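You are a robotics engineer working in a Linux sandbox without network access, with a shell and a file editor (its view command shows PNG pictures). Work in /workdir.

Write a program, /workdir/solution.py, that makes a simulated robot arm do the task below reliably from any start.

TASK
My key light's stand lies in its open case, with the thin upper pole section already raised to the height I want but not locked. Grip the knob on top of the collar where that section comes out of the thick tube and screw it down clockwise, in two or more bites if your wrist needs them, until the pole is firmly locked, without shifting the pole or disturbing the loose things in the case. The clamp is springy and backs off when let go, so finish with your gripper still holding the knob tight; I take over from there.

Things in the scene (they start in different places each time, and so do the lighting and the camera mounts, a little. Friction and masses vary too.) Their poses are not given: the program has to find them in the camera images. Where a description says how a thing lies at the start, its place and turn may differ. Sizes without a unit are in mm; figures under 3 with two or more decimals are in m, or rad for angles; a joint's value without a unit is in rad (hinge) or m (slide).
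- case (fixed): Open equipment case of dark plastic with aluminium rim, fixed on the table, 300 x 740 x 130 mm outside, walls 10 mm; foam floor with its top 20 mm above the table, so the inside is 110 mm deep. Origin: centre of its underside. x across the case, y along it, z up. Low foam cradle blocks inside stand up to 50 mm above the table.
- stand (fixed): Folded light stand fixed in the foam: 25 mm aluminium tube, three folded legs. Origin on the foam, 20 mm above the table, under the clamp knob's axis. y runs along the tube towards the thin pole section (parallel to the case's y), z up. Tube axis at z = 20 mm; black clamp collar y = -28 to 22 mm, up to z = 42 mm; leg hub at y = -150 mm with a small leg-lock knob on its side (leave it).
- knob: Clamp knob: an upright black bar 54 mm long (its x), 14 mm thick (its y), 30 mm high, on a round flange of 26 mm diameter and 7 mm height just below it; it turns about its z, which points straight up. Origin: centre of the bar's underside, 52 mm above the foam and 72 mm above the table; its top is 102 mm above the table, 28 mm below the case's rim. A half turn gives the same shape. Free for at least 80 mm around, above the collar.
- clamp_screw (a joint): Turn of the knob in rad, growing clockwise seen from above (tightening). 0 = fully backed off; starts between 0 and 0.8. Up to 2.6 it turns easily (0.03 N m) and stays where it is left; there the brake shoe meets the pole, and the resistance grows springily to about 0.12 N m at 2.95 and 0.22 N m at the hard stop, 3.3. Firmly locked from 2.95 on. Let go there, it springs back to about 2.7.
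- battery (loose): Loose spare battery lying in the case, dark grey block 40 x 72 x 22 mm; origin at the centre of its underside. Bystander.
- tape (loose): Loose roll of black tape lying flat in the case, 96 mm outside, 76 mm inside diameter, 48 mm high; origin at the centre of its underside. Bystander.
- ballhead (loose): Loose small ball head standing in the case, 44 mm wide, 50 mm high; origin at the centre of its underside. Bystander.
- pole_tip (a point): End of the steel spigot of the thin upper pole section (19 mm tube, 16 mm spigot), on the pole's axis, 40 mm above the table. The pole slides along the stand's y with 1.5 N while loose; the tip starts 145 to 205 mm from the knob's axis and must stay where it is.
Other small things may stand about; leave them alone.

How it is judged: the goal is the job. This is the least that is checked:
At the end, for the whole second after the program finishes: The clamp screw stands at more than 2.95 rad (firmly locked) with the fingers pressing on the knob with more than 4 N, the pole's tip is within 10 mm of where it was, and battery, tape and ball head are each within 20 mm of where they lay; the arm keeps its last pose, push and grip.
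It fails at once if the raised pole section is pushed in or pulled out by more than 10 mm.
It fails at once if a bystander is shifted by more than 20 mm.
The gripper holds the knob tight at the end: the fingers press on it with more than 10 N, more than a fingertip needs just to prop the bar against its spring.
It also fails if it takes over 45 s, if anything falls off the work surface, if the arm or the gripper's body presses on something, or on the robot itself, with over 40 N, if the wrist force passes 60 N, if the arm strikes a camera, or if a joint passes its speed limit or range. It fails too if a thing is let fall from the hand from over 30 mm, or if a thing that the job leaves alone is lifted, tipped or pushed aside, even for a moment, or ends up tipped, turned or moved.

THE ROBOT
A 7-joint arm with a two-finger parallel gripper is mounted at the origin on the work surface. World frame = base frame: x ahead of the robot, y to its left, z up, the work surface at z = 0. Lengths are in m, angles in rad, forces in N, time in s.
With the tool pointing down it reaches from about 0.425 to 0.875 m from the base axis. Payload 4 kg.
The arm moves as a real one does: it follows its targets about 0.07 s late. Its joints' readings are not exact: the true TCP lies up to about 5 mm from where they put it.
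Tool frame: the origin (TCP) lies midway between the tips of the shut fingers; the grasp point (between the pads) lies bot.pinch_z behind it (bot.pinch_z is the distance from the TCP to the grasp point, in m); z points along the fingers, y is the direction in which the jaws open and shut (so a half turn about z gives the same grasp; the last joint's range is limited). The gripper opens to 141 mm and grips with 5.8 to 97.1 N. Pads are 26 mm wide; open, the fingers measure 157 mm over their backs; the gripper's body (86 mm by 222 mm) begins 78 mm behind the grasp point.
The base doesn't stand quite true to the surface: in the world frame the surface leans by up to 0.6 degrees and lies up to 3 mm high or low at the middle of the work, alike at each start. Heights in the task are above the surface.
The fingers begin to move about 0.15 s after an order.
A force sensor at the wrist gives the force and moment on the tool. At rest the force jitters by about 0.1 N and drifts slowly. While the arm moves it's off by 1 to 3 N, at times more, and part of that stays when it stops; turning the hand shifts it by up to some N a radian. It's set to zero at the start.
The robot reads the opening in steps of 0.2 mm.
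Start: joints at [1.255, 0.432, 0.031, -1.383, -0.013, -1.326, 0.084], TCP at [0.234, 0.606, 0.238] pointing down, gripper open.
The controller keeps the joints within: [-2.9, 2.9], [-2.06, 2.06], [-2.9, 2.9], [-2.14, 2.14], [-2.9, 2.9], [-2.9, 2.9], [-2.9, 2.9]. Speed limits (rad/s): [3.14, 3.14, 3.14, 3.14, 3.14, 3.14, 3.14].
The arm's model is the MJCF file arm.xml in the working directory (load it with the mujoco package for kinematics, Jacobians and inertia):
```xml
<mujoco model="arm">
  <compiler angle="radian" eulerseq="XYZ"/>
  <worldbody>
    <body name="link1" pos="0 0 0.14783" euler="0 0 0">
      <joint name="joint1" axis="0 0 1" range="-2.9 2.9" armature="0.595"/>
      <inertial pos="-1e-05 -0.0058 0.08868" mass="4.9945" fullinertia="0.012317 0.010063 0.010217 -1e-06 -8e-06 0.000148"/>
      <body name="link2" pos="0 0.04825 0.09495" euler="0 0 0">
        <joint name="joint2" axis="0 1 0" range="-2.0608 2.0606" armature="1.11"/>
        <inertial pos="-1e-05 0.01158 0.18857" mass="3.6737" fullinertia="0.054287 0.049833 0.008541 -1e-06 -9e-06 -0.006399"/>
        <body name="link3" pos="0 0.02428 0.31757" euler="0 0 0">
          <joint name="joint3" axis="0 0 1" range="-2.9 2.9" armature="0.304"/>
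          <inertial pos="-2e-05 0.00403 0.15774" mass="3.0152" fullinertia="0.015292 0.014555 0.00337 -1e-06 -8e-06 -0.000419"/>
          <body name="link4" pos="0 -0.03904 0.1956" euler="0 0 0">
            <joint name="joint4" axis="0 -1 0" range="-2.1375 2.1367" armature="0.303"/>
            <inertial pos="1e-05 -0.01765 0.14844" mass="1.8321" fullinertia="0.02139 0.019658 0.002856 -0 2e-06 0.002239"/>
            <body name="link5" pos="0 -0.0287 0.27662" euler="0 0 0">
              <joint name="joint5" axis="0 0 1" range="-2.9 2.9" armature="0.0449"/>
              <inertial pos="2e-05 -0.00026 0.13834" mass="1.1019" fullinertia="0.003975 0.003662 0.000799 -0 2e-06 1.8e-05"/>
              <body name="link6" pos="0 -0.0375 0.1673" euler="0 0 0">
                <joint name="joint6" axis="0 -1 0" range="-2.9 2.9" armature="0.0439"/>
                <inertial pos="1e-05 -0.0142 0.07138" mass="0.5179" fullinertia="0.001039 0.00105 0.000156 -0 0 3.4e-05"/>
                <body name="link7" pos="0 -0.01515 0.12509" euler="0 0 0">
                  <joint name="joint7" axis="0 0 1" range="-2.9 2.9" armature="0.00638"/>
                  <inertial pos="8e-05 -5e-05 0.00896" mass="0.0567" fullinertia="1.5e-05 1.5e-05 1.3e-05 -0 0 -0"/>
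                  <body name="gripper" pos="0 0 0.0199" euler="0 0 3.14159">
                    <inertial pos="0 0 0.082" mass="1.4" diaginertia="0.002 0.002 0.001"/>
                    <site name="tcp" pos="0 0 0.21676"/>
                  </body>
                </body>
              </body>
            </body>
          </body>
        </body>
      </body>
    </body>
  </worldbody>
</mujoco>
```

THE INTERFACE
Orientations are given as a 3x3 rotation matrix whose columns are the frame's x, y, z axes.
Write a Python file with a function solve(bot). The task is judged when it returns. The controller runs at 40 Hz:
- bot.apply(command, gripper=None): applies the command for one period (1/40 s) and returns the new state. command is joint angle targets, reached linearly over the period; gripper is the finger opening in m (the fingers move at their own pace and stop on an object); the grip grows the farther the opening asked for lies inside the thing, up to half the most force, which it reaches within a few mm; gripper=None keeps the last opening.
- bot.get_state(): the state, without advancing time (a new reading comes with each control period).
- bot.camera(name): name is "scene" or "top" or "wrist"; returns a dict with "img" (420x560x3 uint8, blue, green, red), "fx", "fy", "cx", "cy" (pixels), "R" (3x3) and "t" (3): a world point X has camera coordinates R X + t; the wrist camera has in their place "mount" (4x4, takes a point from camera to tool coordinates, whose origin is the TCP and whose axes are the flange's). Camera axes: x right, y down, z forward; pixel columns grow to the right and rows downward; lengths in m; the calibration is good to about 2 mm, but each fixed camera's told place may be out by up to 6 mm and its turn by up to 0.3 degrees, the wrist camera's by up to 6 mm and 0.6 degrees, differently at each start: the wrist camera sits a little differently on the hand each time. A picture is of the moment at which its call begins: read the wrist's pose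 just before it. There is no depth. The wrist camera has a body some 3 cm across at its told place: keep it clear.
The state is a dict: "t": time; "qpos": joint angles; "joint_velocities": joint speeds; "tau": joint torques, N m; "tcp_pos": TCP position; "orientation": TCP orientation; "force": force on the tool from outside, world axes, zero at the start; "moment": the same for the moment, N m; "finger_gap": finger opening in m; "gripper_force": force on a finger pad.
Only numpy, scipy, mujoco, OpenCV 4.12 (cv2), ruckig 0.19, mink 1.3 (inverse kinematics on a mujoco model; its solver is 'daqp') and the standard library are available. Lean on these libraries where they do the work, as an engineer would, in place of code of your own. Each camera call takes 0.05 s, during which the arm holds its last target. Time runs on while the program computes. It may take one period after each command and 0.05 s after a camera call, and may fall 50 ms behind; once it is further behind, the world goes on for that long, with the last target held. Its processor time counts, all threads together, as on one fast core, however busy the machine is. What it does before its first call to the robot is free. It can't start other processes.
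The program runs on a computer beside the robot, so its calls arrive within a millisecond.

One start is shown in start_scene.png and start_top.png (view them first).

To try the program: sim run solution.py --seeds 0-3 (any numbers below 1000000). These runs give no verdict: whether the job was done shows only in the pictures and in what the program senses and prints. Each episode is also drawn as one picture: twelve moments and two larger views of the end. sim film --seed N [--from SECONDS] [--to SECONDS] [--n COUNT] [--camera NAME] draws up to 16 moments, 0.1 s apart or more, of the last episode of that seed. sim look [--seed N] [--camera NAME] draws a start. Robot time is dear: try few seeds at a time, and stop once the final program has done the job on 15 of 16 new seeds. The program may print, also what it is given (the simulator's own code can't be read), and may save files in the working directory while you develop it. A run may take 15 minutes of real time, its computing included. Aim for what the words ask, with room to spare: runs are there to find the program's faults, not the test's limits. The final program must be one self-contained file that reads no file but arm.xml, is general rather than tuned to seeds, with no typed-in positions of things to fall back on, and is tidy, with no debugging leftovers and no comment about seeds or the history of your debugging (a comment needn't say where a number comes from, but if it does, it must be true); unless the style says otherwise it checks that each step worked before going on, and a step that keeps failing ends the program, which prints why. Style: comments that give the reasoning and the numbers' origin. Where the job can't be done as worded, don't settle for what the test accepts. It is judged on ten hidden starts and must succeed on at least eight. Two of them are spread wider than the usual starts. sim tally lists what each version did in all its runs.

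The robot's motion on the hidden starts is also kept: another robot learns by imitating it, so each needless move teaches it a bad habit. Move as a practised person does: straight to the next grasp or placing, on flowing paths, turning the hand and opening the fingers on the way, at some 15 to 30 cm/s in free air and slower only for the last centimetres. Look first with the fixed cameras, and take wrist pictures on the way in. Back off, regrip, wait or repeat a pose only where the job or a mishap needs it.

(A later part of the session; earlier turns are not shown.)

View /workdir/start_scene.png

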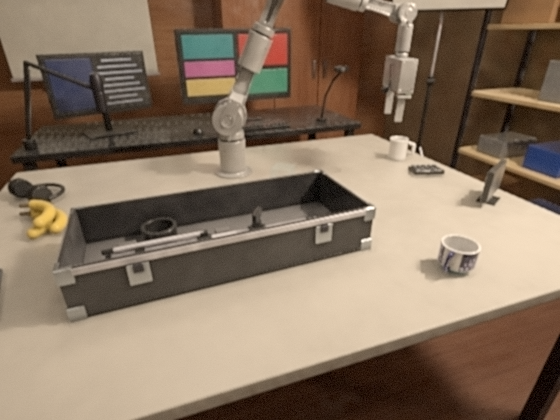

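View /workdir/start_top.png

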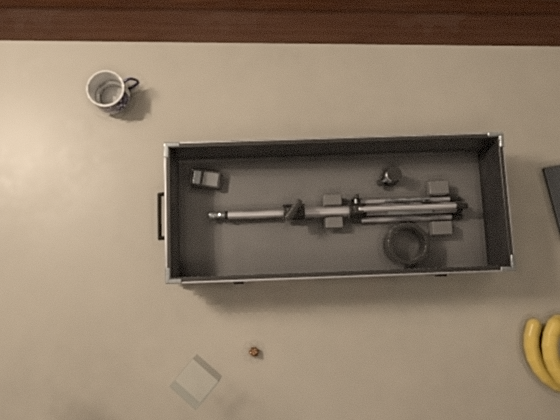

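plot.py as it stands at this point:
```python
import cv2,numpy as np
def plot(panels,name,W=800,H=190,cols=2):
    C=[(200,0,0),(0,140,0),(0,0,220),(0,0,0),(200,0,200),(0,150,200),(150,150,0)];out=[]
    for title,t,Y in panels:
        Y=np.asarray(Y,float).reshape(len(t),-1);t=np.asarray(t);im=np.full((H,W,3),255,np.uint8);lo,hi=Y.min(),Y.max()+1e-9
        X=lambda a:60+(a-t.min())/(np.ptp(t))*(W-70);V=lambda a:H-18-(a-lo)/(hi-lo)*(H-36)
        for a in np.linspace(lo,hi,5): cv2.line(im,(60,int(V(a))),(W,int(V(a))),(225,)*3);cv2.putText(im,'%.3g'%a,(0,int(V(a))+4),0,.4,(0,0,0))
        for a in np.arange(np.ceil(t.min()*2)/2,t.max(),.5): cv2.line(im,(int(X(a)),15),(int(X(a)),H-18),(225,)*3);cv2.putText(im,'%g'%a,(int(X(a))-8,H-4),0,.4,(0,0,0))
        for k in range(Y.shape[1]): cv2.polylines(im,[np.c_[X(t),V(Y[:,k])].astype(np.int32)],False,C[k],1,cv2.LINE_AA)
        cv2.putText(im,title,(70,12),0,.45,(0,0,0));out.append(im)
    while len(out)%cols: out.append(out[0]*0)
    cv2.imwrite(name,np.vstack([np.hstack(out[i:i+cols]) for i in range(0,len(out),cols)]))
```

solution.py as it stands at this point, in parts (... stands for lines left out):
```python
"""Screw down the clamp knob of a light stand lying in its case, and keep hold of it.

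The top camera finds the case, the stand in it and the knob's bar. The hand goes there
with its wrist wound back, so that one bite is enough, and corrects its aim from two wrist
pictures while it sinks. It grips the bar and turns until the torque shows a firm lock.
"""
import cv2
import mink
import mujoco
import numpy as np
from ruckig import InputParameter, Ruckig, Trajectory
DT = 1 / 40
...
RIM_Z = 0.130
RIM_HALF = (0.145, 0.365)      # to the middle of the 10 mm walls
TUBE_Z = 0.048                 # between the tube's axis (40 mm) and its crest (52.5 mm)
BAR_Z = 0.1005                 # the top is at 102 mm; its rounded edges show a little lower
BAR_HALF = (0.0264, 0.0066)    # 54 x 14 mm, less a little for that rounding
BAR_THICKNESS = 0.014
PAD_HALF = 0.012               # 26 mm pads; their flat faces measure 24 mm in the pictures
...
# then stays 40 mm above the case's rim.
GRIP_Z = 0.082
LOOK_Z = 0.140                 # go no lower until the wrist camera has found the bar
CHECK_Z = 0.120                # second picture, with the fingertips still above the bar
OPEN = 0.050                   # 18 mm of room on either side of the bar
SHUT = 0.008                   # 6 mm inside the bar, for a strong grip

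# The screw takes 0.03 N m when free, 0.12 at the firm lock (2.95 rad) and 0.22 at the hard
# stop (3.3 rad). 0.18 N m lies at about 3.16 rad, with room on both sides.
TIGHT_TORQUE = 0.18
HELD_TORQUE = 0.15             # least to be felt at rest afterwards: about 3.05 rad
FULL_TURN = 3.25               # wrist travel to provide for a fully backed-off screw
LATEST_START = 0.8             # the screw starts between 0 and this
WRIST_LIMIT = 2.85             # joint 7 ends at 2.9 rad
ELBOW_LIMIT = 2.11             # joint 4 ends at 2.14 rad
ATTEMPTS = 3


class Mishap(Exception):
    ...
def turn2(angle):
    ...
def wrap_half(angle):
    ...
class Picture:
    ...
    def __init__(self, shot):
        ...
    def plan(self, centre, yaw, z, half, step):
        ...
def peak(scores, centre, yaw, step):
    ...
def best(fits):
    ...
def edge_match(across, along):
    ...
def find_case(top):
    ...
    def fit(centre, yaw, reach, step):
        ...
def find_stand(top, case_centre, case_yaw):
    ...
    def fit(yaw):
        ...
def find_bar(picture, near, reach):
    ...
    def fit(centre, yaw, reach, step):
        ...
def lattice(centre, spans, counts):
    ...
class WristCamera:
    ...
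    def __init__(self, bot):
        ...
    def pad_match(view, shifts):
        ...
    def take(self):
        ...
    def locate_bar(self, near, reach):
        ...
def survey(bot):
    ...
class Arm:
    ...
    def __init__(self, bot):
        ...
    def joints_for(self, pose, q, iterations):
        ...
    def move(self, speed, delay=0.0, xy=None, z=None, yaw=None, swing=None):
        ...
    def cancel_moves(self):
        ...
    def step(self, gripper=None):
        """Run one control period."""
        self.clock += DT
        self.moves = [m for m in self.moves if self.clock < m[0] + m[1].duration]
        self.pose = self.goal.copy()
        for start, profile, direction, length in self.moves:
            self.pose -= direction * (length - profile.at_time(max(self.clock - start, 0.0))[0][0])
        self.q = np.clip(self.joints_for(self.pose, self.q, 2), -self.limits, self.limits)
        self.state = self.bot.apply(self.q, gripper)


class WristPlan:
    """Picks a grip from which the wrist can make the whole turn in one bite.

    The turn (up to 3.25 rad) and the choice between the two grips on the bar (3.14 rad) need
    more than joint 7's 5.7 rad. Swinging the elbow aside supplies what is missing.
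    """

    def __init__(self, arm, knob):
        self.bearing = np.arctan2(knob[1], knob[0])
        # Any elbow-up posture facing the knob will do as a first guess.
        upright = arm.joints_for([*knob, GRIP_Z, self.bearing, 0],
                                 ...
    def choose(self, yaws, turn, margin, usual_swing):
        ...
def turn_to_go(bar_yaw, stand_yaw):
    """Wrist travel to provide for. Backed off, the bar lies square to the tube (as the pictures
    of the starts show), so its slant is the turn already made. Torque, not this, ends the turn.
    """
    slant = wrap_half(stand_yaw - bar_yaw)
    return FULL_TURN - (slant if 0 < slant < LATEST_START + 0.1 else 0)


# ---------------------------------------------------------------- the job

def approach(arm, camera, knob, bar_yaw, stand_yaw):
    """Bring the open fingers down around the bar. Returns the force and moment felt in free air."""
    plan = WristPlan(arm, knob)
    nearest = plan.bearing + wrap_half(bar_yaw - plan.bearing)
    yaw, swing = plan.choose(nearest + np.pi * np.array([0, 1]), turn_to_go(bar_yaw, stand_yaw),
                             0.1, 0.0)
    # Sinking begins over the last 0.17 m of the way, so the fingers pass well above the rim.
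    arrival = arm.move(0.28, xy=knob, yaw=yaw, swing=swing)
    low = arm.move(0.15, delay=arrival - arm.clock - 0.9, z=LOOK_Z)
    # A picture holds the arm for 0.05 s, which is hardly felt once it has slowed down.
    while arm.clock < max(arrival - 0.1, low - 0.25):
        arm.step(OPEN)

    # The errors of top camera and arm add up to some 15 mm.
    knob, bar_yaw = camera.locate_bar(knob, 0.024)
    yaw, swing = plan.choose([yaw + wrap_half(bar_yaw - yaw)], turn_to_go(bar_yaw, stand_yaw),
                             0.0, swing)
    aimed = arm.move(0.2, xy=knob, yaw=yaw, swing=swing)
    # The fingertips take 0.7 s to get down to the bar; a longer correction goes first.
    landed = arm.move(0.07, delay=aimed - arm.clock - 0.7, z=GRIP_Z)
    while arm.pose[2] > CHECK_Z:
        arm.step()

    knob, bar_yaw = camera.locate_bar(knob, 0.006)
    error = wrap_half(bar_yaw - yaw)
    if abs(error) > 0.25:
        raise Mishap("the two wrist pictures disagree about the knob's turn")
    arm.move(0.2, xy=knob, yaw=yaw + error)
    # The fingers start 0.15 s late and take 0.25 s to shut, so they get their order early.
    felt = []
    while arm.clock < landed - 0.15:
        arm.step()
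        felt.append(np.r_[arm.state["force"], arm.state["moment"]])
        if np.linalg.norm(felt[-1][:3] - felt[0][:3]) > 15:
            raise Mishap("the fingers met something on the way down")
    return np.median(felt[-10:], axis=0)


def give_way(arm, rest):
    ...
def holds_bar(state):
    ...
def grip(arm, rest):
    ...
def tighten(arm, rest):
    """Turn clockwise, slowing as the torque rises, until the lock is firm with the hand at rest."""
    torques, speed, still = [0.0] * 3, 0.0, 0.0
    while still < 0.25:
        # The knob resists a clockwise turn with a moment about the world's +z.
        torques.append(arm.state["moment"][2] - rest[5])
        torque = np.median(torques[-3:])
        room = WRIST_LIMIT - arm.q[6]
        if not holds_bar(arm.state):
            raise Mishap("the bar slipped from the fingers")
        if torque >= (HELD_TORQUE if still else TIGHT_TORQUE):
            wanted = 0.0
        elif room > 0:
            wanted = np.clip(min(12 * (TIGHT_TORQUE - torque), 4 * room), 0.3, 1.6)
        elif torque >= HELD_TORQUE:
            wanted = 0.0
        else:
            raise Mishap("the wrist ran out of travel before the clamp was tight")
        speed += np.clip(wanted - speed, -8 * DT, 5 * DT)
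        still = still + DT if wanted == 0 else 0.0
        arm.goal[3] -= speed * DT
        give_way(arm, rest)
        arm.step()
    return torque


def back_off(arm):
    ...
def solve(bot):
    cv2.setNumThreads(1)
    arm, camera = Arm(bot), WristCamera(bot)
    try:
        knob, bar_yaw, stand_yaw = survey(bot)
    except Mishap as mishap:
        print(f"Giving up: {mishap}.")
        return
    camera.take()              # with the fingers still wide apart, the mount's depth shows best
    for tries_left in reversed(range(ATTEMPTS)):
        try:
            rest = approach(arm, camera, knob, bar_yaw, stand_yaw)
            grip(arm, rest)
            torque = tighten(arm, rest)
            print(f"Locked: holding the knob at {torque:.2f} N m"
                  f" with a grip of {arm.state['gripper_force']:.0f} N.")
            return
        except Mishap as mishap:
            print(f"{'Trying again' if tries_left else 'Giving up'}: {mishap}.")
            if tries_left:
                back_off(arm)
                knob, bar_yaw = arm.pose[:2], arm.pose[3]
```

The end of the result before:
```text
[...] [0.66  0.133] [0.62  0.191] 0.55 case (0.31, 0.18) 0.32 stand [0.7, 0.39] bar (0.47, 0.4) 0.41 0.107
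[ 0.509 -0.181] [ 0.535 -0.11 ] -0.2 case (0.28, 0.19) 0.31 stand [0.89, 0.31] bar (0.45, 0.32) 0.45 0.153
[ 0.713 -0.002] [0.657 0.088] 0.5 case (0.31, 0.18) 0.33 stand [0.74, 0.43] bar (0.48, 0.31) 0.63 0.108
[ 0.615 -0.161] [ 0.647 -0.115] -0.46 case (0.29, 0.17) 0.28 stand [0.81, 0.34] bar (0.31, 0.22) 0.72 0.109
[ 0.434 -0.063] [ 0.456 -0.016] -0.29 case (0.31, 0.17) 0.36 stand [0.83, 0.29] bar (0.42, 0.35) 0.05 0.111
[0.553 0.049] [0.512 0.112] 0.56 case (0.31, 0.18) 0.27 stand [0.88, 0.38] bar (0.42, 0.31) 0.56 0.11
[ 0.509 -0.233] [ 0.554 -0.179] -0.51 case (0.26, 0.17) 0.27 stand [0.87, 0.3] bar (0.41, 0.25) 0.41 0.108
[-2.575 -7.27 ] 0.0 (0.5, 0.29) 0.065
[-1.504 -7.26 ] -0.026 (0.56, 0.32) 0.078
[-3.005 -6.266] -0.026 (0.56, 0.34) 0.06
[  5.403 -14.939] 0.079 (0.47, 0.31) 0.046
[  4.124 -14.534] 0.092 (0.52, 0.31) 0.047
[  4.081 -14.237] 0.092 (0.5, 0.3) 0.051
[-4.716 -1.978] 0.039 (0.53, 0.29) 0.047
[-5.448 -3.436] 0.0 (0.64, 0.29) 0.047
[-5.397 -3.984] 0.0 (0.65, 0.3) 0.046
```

```bash
cd /workdir; cat > mk.sh <<'E'
# builds dev.py = solution.py + a recorder around the robot
cat solution.py > dev.py
cat >> dev.py <<'P'

import pickle, hashlib
_solve = solve
class Rec:
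    def __init__(s, bot): s.b=bot; s.log=[]; s.pics=[]; s.pinch_z=bot.pinch_z
    def get_state(s): return s.b.get_state()
    def apply(s,q,g=None):
        st=s.b.apply(q,g); s.log.append((np.array(q),g,st)); return st
    def camera(s,n):
        st=s.b.get_state(); c=s.b.camera(n); s.pics.append((n,st,c)); return c
_fb=find_bar; FITS=[]
def find_bar(p,near,reach):
    r=_fb(p,near,reach); FITS.append((near,r)); return r
def solve(bot):
    r=Rec(bot)
    try: _solve(r)
    finally:
        n=len(r.log)
        if n:
            for _ in range(20): r.apply(r.log[-1][0])
        r.camera('wrist'); r.camera('top')
        h=hashlib.md5(r.pics[0][2]['t'].tobytes()).hexdigest()[:6]
        pickle.dump(dict(log=r.log,pics=r.pics,fits=FITS,n=n),open(f'data/r_{h}.pkl','wb'))
        print(h,' | '.join('%.2f d=(%.1f,%.1f) a=%.2f'%(f[0],*((f[1]-nr)*1e3),f[2]%np.pi) for nr,f in FITS))
P
E
cat > pl.py <<'E'
import pickle,glob,os,sys,numpy as np
from plot import plot
P=[]
fs=[f'data/r_{h}.pkl' for h in sys.argv[1:]]
for f in fs:
    L=pickle.load(open(f,'rb'))['log'];S=[l[2] for l in L];t=np.array([s['t'] for s in S]);g=lambda k:np.array([s[k] for s in S])
    i=np.argmax(g('tcp_pos')[:,2]<.11)
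    P+=[(f+' vel',t[1:],np.diff(g('tcp_pos'),axis=0)/np.diff(t)[:,None]),('qd',t,g('joint_velocities')),('F, grip/5',t[i:],np.c_[g('force'),g('gripper_force')/5][i:]),('Mz, tau7',t[i:],np.c_[g('moment')[i:,2],g('tau')[i:,6]*0]),('tcp mm',t[i+25:],(g('tcp_pos')[i+25:]-S[-1]['tcp_pos'])*1e3),('Mz vs q7',g('qpos')[i:,6],g('moment')[i:,2])]
plot(P,'m.png')
E
sh mk.sh; sim run dev.py --seeds 0-1
```

```text
seed 0: ran (8.4 s, 0.05 s of it while the program computed)
  peaks (forces smoothed over 0.04 s; joint_speed as a share of its limit): {'wrist_N': 11.51, 'joint_speed': 0.44}
  printed:
    Locked: holding the knob at 0.26 N m with a grip of 48 N.
    aeafbd 0.48 d=(-0.8,-0.1) a=2.46 | 0.58 d=(-3.5,-6.4) a=2.53 | 0.67 d=(1.7,0.3) a=2.54
seed 1: ran (9.07 s)
  peaks (forces smoothed over 0.04 s; joint_speed as a share of its limit): {'wrist_N': 19.87, 'joint_speed': 0.44}
  printed:
    Locked: holding the knob at 0.21 N m with a grip of 48 N.
    923aac 0.49 d=(2.9,-2.8) a=0.08 | 0.58 d=(9.3,-17.1) a=0.12 | 0.59 d=(0.7,-0.5) a=0.16
seed 0 drawn, picture: /workdir/pics/film_19_0.png
seed 1 drawn, picture: /workdir/pics/film_19_1.png
2 run
```

```bash
cd /workdir; python pl.py aeafbd 923aac
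```

View /workdir/m.png

View /workdir/pics/film_19_1.png

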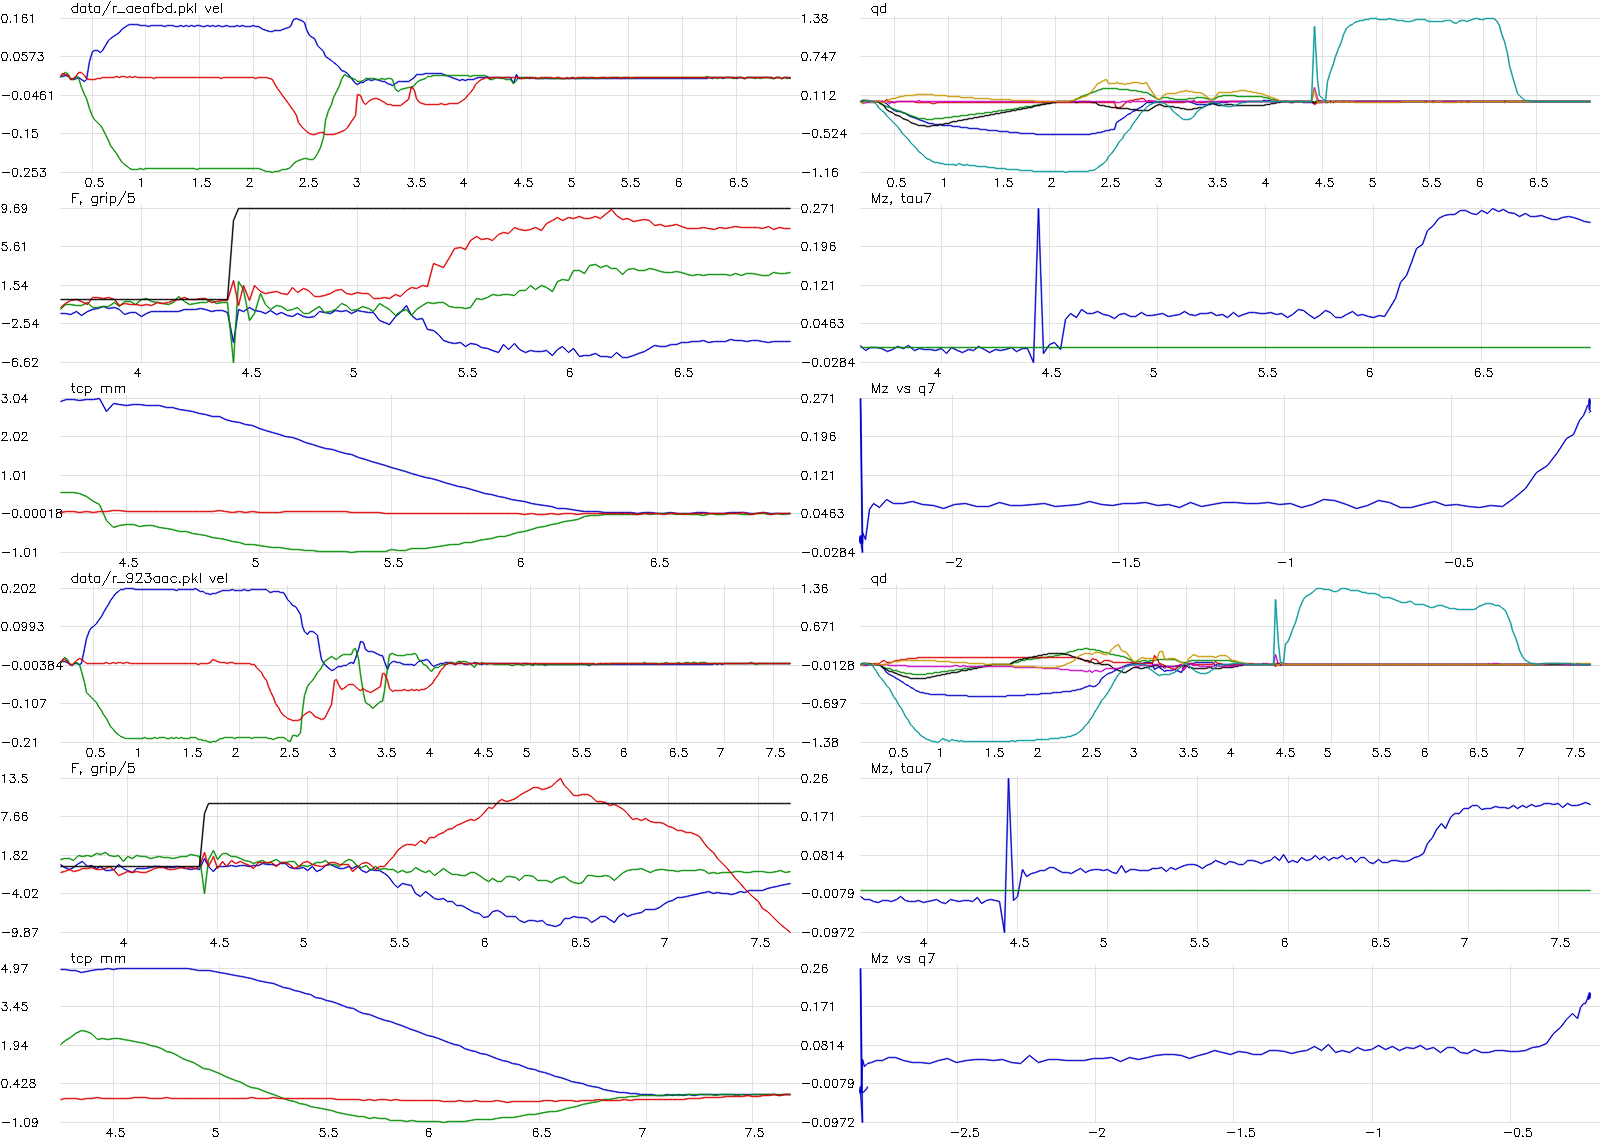

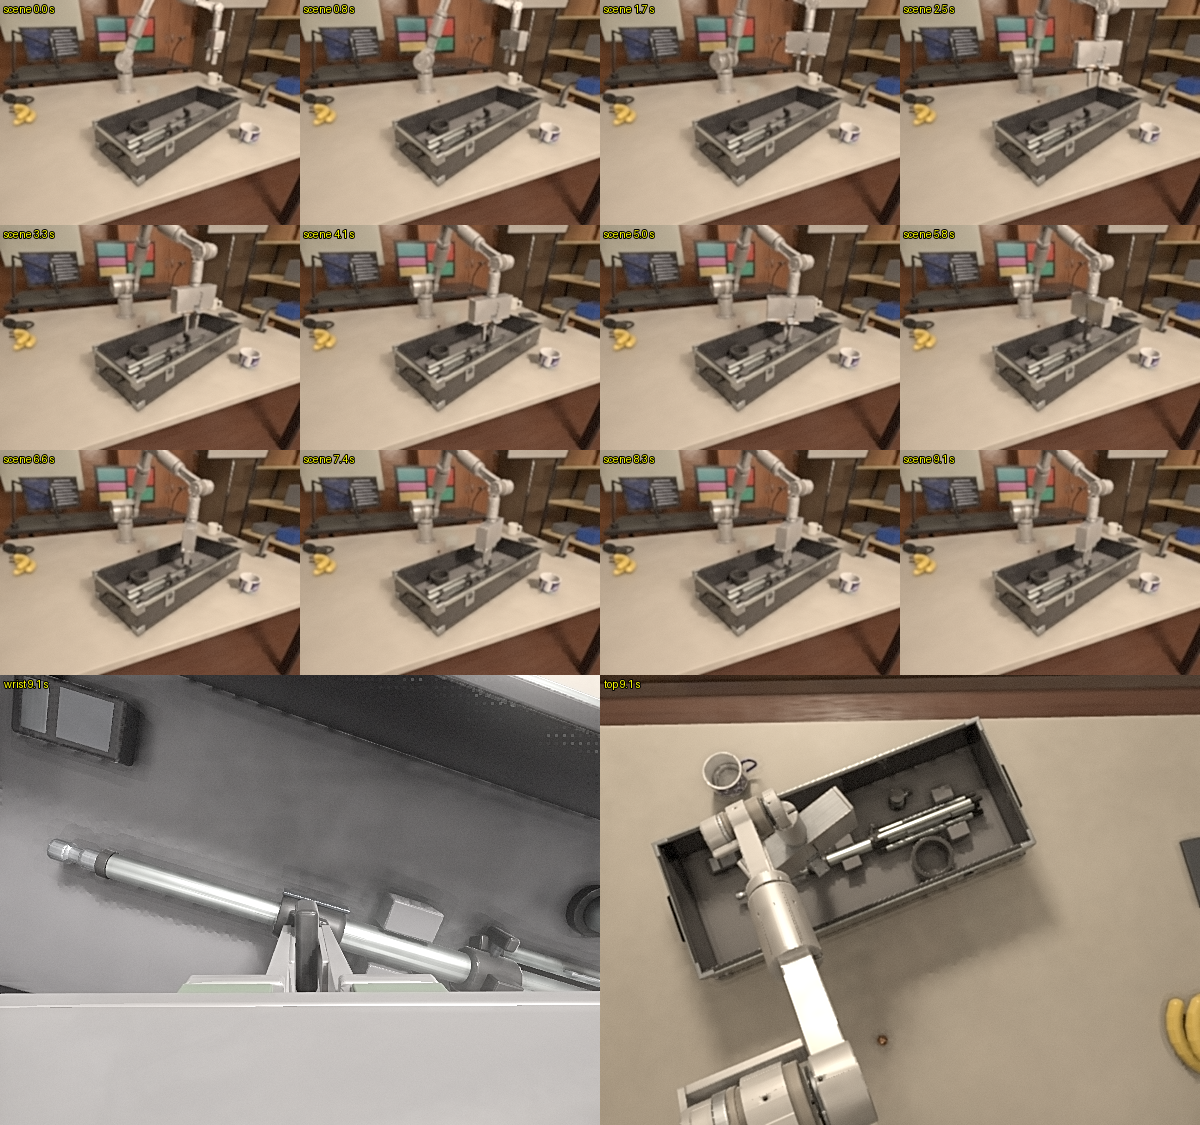

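```bash
cd /workdir; cat > pl.py <<'E'
import pickle,glob,os,sys,numpy as np,mujoco
from plot import plot
m=mujoco.MjModel.from_xml_path('arm.xml');d=mujoco.MjData(m)
def fk(q):
    d.qpos[:]=q;mujoco.mj_kinematics(m,d);return d.site_xpos[0].copy()
P=[]
for h in sys.argv[1:]:
    L=pickle.load(open(f'data/r_{h}.pkl','rb'))['log'];S=[l[2] for l in L];t=np.array([s['t'] for s in S]);g=lambda k:np.array([s[k] for s in S])
    i=np.argmax(g('gripper_force')>5)-8;Q=np.array([l[0] for l in L]);C=np.array([fk(q) for q in Q]);j=i+14
    P+=[(h+' F, grip/5',t[i:],np.c_[g('force'),g('gripper_force')/5][i:]),('Mz vs q7',g('qpos')[j:,6],g('moment')[j:,2]),('tcp, cmd mm',t[i:],(np.c_[g('tcp_pos'),C][i:]-np.tile(C[i],2))*1e3),('Mz, qd7/3',t[j:],np.c_[g('moment')[j:,2],g('joint_velocities')[j:,6]/3]),('q err mrad',t[i:],(Q-g('qpos'))[i:,:6]*1e3),('Mxy',t[i:],g('moment')[i:,:2])]
plot(P,'m.png')
E
sh mk.sh; sed -i 's/^TIGHT_TORQUE = 0.18/TIGHT_TORQUE = 0.85/; s/^HELD_TORQUE = 0.15/HELD_TORQUE = 0.6/; s/12 \* (TIGHT_TORQUE - torque), 4 \* room), 0.3, 1.6/1.6 if torque<.13 else .4, 4 * room), 0.3, 1.6/; s/range(20): r.apply/range(60): r.apply/' dev.py; sim run dev.py --seeds 1-2; python pl.py 923aac f1b25b
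```

View /workdir/m.png

```text
seed 1: ran (10.57 s, 0.07 s of it while the program computed)
  peaks (forces smoothed over 0.04 s; joint_speed as a share of its limit): {'wrist_N': 49.39, 'joint_speed': 0.52}
  printed:
    Locked: holding the knob at 1.83 N m with a grip of 52 N.
    923aac 0.49 d=(2.9,-2.8) a=0.08 | 0.57 d=(9.3,-17.1) a=0.12 | 0.59 d=(0.7,-0.5) a=0.16
seed 2: ran (10.16 s, 0.06 s of it while the program computed)
  peaks (forces smoothed over 0.04 s; joint_speed as a share of its limit): {'wrist_N': 24.24, 'joint_speed': 0.51}
  printed:
    Locked: holding the knob at 0.92 N m with a grip of 49 N.
    f1b25b 0.45 d=(-0.4,1.0) a=2.53 | 0.51 d=(-4.9,-5.6) a=2.66 | 0.67 d=(0.6,0.4) a=2.64
seed 1 drawn, picture: /workdir/pics/film_21_1.png
seed 2 drawn, picture: /workdir/pics/film_21_2.png
2 run
```

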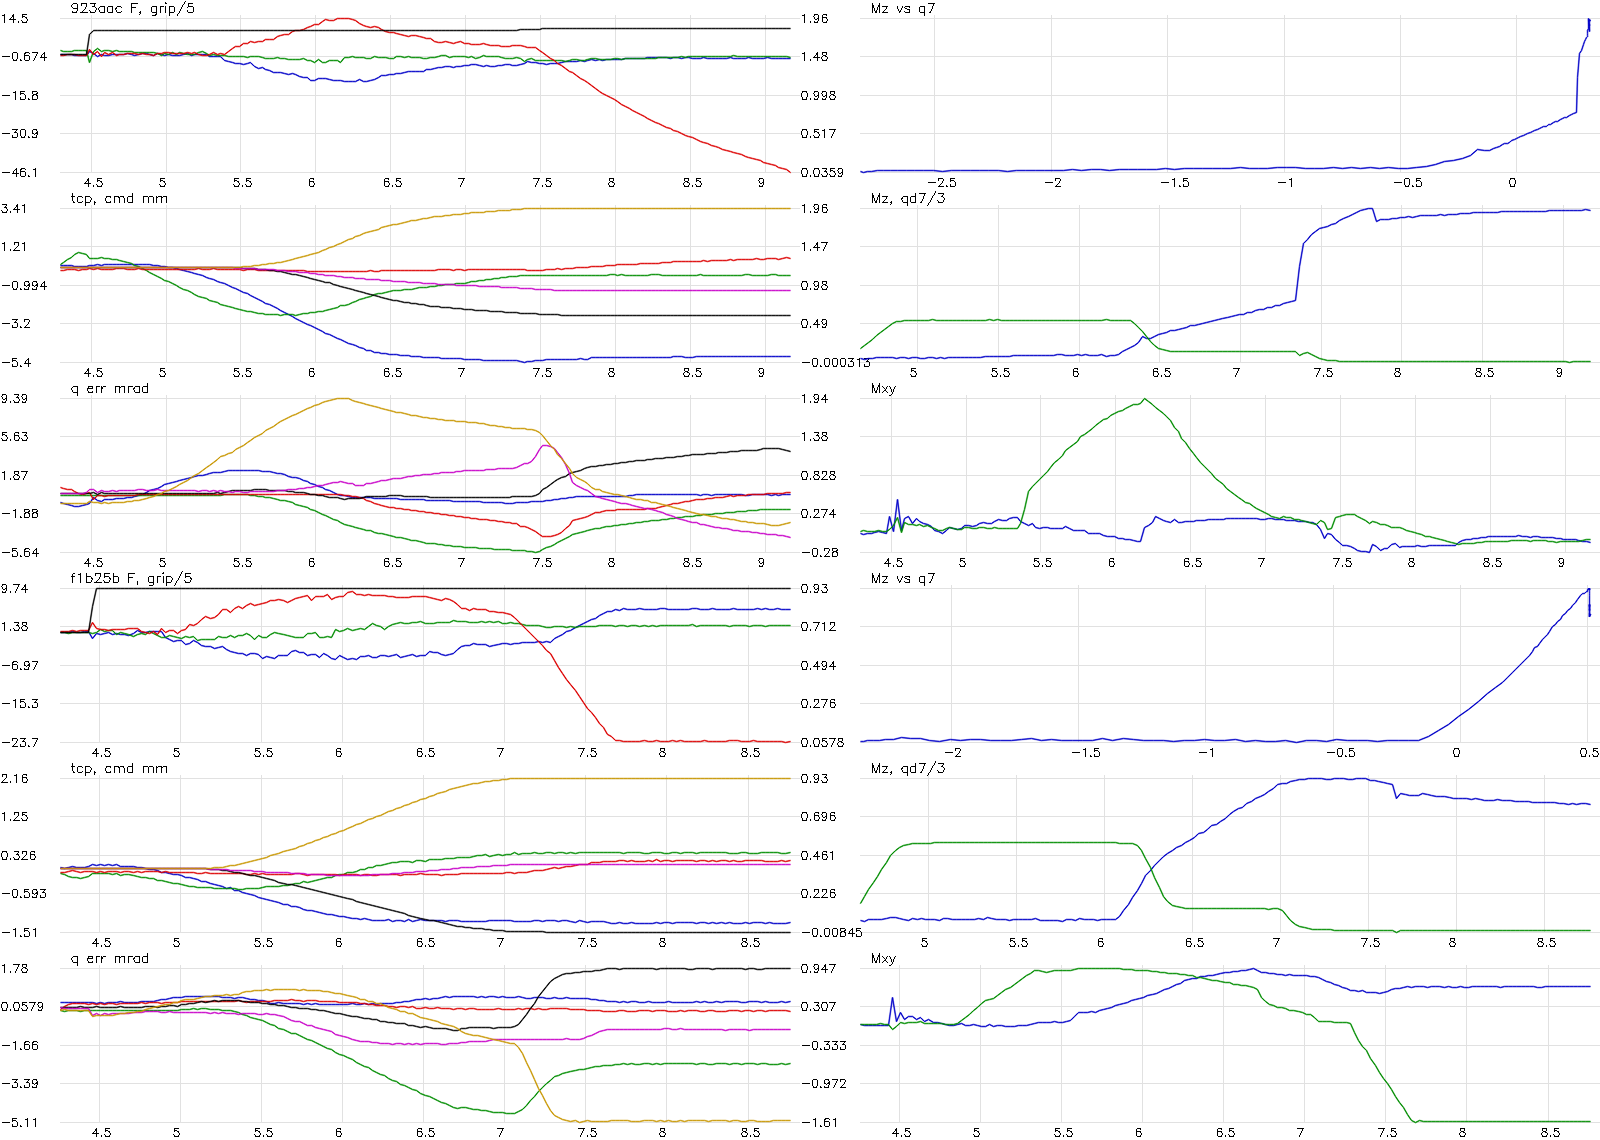

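```bash
cd /workdir; python - <<'E'
s=open('solution.py').read()
a=s.index("# The screw takes 0.03");b=s.index("FULL_TURN =")
s=s[:a]+'''# The shoe meets the pole at 2.6 rad, the lock is firm from 2.95 and the hard stop is at 3.3.
# Half a radian past the felt start of the spring lies between the last two. The turn goes by
# that angle, since the wrist feels about four times the torques quoted for the clamp.
SQUEEZE = 0.5
SPRING_RISE = 0.08             # N m; the free-running torque wanders by up to about 0.03
STOP_TORQUE = 1.3              # the spring alone was measured at up to 1 N m: this is the stop
'''+s[b:]
s=s.replace("turns until the torque shows a firm lock.","turns it well past the point where the\nclamp's spring is first felt.")
s=s.replace('''        self.state = self.bot.apply(self.q, gripper)
''','''        self.state = self.bot.apply(self.q, gripper)

    def step_yielding(self, turn, gripper=None):
        """Run one period in which the wrist turns clockwise and the other joints give way.

        The hand never sits exactly on the knob's axis, and the servos push ever harder against
        a lasting error. So joints 1 to 6 take where they are as their target, within 0.15 s.
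        """
        self.clock += DT
        self.q[:6] += (self.state["qpos"][:6] - self.q[:6]) * DT / 0.15
        self.q[6] += turn
        self.pose[3] = self.goal[3] = self.goal[3] - turn
        self.state = self.bot.apply(self.q.copy(), gripper)
''')
a=s.index("    # The fingers start 0.15 s late");b=s.index("def solve(bot)")
s=s[:a]+'''    free = arm.state["force"]
    while arm.moves:
        # The fingers start 0.15 s late and take 0.3 s to shut, so they get their order early.
        arm.step(SHUT if arm.clock > landed - 0.3 else OPEN)
        # In free air the force reads a few N while moving.
        if np.linalg.norm(arm.state["force"] - free) > 18:
            raise Mishap("the fingers met something on the way down")


def holds_bar(state):
    return abs(state["finger_gap"] - BAR_THICKNESS) < 0.004 and state["gripper_force"] > 20


def grip(arm):
    deadline = arm.clock + 1.0
    while not holds_bar(arm.state):
        if arm.clock > deadline:
            raise Mishap("the fingers did not close on the bar")
        arm.step(SHUT)


def spring_start(felt):
    """The wrist angle at which the torque began to climb, or None while the screw runs free.

    Fits a level stretch and then a ramp to the (angle, torque) pairs of the last radian.
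    """
    angle, torque = np.array(felt).T
    # The first 0.05 rad hold the jolt of gripping and the onset of friction.
    keep = angle > max(angle[0] + 0.05, angle[-1] - 1.0)
    angle, torque = angle[keep], torque[keep]
    if len(angle) < 5 or angle[-1] - angle[0] < 0.1:
        return None
    knees = np.arange(angle[0], angle[-1] - 0.05, 0.01)
    ramps = np.maximum(angle - knees[:, None], 0)
    ramps -= ramps.mean(axis=1, keepdims=True)
    agreement, size = ramps @ torque, np.linalg.norm(ramps, axis=1)
    k = np.argmax(agreement / size)
    rise = agreement[k] / size[k] ** 2 * (angle[-1] - knees[k])
    return knees[k] if rise > SPRING_RISE else None


def tighten(arm):
    """Turn clockwise until the lock is firm, and check that it stays so with the hand at rest."""
    felt, speed, rested = [], 0.0, 0.0
    while rested < 0.3:
        # The knob resists a clockwise turn with a moment about the world's +z.
        angle, torque = arm.state["qpos"][6], arm.state["moment"][2]
        felt.append((angle, torque))
        if not holds_bar(arm.state):
            raise Mishap("the bar slipped from the fingers")
        if np.linalg.norm(arm.state["force"]) > 40:        # well before the 60 N allowed
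            raise Mishap("the knob pushes the hand aside too hard")
        knee = spring_start(felt)
        end = WRIST_LIMIT if knee is None else min(knee + SQUEEZE, WRIST_LIMIT)
        # Ease into the end: the last 0.3 rad are taken ever more slowly.
        to_go = end - arm.q[6]
        wanted = 0.0 if to_go < 0.01 or torque > STOP_TORQUE else min(1.6, 0.15 + 5 * to_go)
        speed += np.clip(wanted - speed, -10 * DT, 5 * DT)
        rested = rested + DT if wanted == 0 else 0.0
        arm.step_yielding(speed * DT)
    # 0.42 rad past the knee is still 0.07 rad inside the firm lock.
    if torque < STOP_TORQUE and (knee is None or angle - knee < 0.42):
        raise Mishap("the wrist's turn ended before the clamp was tight")
    return torque


def back_off(arm):
    """Open, and rise until the wrist camera has a clear view of the knob again."""
    arm.cancel_moves()
    for _ in range(round(0.3 / DT)):       # the fingers start 0.15 s late
        arm.step_yielding(0.0, OPEN)
    arm.move(0.15, z=LOOK_Z + 0.03)
    while arm.moves:
        arm.step()


'''+s[b:]
s=s.replace('''            rest = approach(arm, camera, knob, bar_yaw, stand_yaw)
            grip(arm, rest)
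            torque = tighten(arm, rest)''','''            approach(arm, camera, knob, bar_yaw, stand_yaw)
            grip(arm)
            torque = tighten(arm)''')
s=s.replace("around the bar. Returns the force and moment felt in free air.","around the bar.")
s=s.replace("Torque, not this, ends the turn.","The felt spring ends the turn.")
open('solution.py','w').write(s)
E
cat > ev.py <<'E'
# independent evaluation of recorded runs: final screw angle from the tube's direction in the last wrist picture
import pickle,glob,os,sys,numpy as np,cv2,solution as S
np.set_printoptions(precision=1,suppress=True,linewidth=220)
def tube_yaw(top):
    c,a=S.find_case(top);return S.find_stand(top,c,a)
for h in sys.argv[1:]:
    D=pickle.load(open(f'data/r_{h}.pkl','rb'));L=D['log'];n=D['n'];T=[l[2] for l in L];g=lambda k:np.array([s[k] for s in T]);t=g('t')
    top=S.Picture(D['pics'][0][2]);k,a=tube_yaw(top)
    held=g('gripper_force')>20;i=len(held)-np.argmin(held[::-1])+2
    O=g('orientation');yaw=np.unwrap(np.arctan2(O[:,1,0],O[:,0,0]))
    s_end=np.pi+S.wrap_half(a-yaw[-1]);s0=s_end-(yaw[i]-yaw[-1])
    A=np.vstack([np.c_[np.eye(2),-S.turn2(y)] for y in yaw[i:n]]);e=np.linalg.lstsq(A,g('tcp_pos')[i:n,:2].ravel(),rcond=None)[0]
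    F=np.linalg.norm(g('force'),axis=1);Mz=g('moment')[:,2];q=g('qpos')
    kn=S.spring_start(list(zip(q[i:n,6],Mz[i:n]))) or np.nan
    gaps=[(round(float(t[j]),2),round(float(d),3)) for j,d in enumerate(np.diff(t)) if d>.08]
    print(h,'r %.2f'%np.hypot(*k),'s0 %.2f end %.2f knee@%.2f'%(s0,s_end,s_end-(q[-1,6]-kn)),'Mz %.2f'%Mz[-1],'ecc',e[2:]*1e3,'Fmax %.0f Fend %.0f>%.0f'%(F.max(),F[n-1],F[-1]),'grip %.0f gap %.1f'%(T[-1]['gripper_force'],T[-1]['finger_gap']*1e3),'q3 %.2f q7 %.2f..%.2f'%(q[-1,2],q[:,6].min(),q[-1,6]),'t %.2f..%.1f'%(t[0],t[n-1]),'topbar %.2f'%S.wrap_half(D['fits'][0][1][2]-D['fits'][-1][1][2]),gaps)
E
sed -i 's/range(20): r.apply/range(30): r.apply/' mk.sh; sh mk.sh; sim run dev.py --seeds 1-3;python ev.py 923aac f1b25b dc236f; python pl.py 923aac f1b25b dc236f
```

View /workdir/m.png

```text
seed 1: ran (9.05 s)
  peaks (forces smoothed over 0.04 s; joint_speed as a share of its limit): {'wrist_N': 4.38, 'joint_speed': 0.52}
  printed:
    Locked: holding the knob at 0.58 N m with a grip of 49 N.
    923aac 0.49 d=(2.9,-2.8) a=0.08 | 0.58 d=(9.3,-17.1) a=0.12 | 0.59 d=(0.7,-0.5) a=0.16
seed 2: ran (8.87 s)
  peaks (forces smoothed over 0.04 s; joint_speed as a share of its limit): {'wrist_N': 8.24, 'joint_speed': 0.51}
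  printed:
    Locked: holding the knob at 0.71 N m with a grip of 49 N.
    f1b25b 0.45 d=(-0.4,1.0) a=2.53 | 0.52 d=(-5.1,-5.5) a=2.66 | 0.64 d=(0.8,0.2) a=2.64
seed 3: ran (9.25 s)
  peaks (forces smoothed over 0.04 s; joint_speed as a share of its limit): {'wrist_N': 2.61, 'joint_speed': 0.51}
  printed:
    Locked: holding the knob at 0.69 N m with a grip of 49 N.
    dc236f 0.39 d=(-2.3,-1.6) a=2.68 | 0.60 d=(0.1,-0.4) a=2.68 | 0.69 d=(-0.1,0.4) a=2.67
seed 1 drawn, picture: /workdir/pics/film_24_1.png
seed 2 drawn, picture: /workdir/pics/film_24_2.png
seed 3 drawn, picture: /workdir/pics/film_24_3.png
3 run
923aac r 0.68 s0 0.20 end 3.17 knee@2.68 Mz 0.56 ecc [2.8 0. ] Fmax 5 Fend 3>3 grip 49 gap 13.8 q3 0.30 q7 -2.85..0.12 t 0.12..6.9 topbar -0.08 []
f1b25b r 0.53 s0 0.41 end 3.18 knee@2.69 Mz 0.63 ecc [0.7 0. ] Fmax 9 Fend 8>9 grip 49 gap 13.8 q3 -0.00 q7 -2.40..0.38 t 0.12..6.7 topbar -0.12 []
dc236f r 0.69 s0 0.60 end 3.18 knee@2.69 Mz 0.63 ecc [0.4 0. ] Fmax 7 Fend 2>2 grip 49 gap 13.8 q3 0.00 q7 -2.58..0.01 t 0.12..7.1 topbar 0.01 []
```

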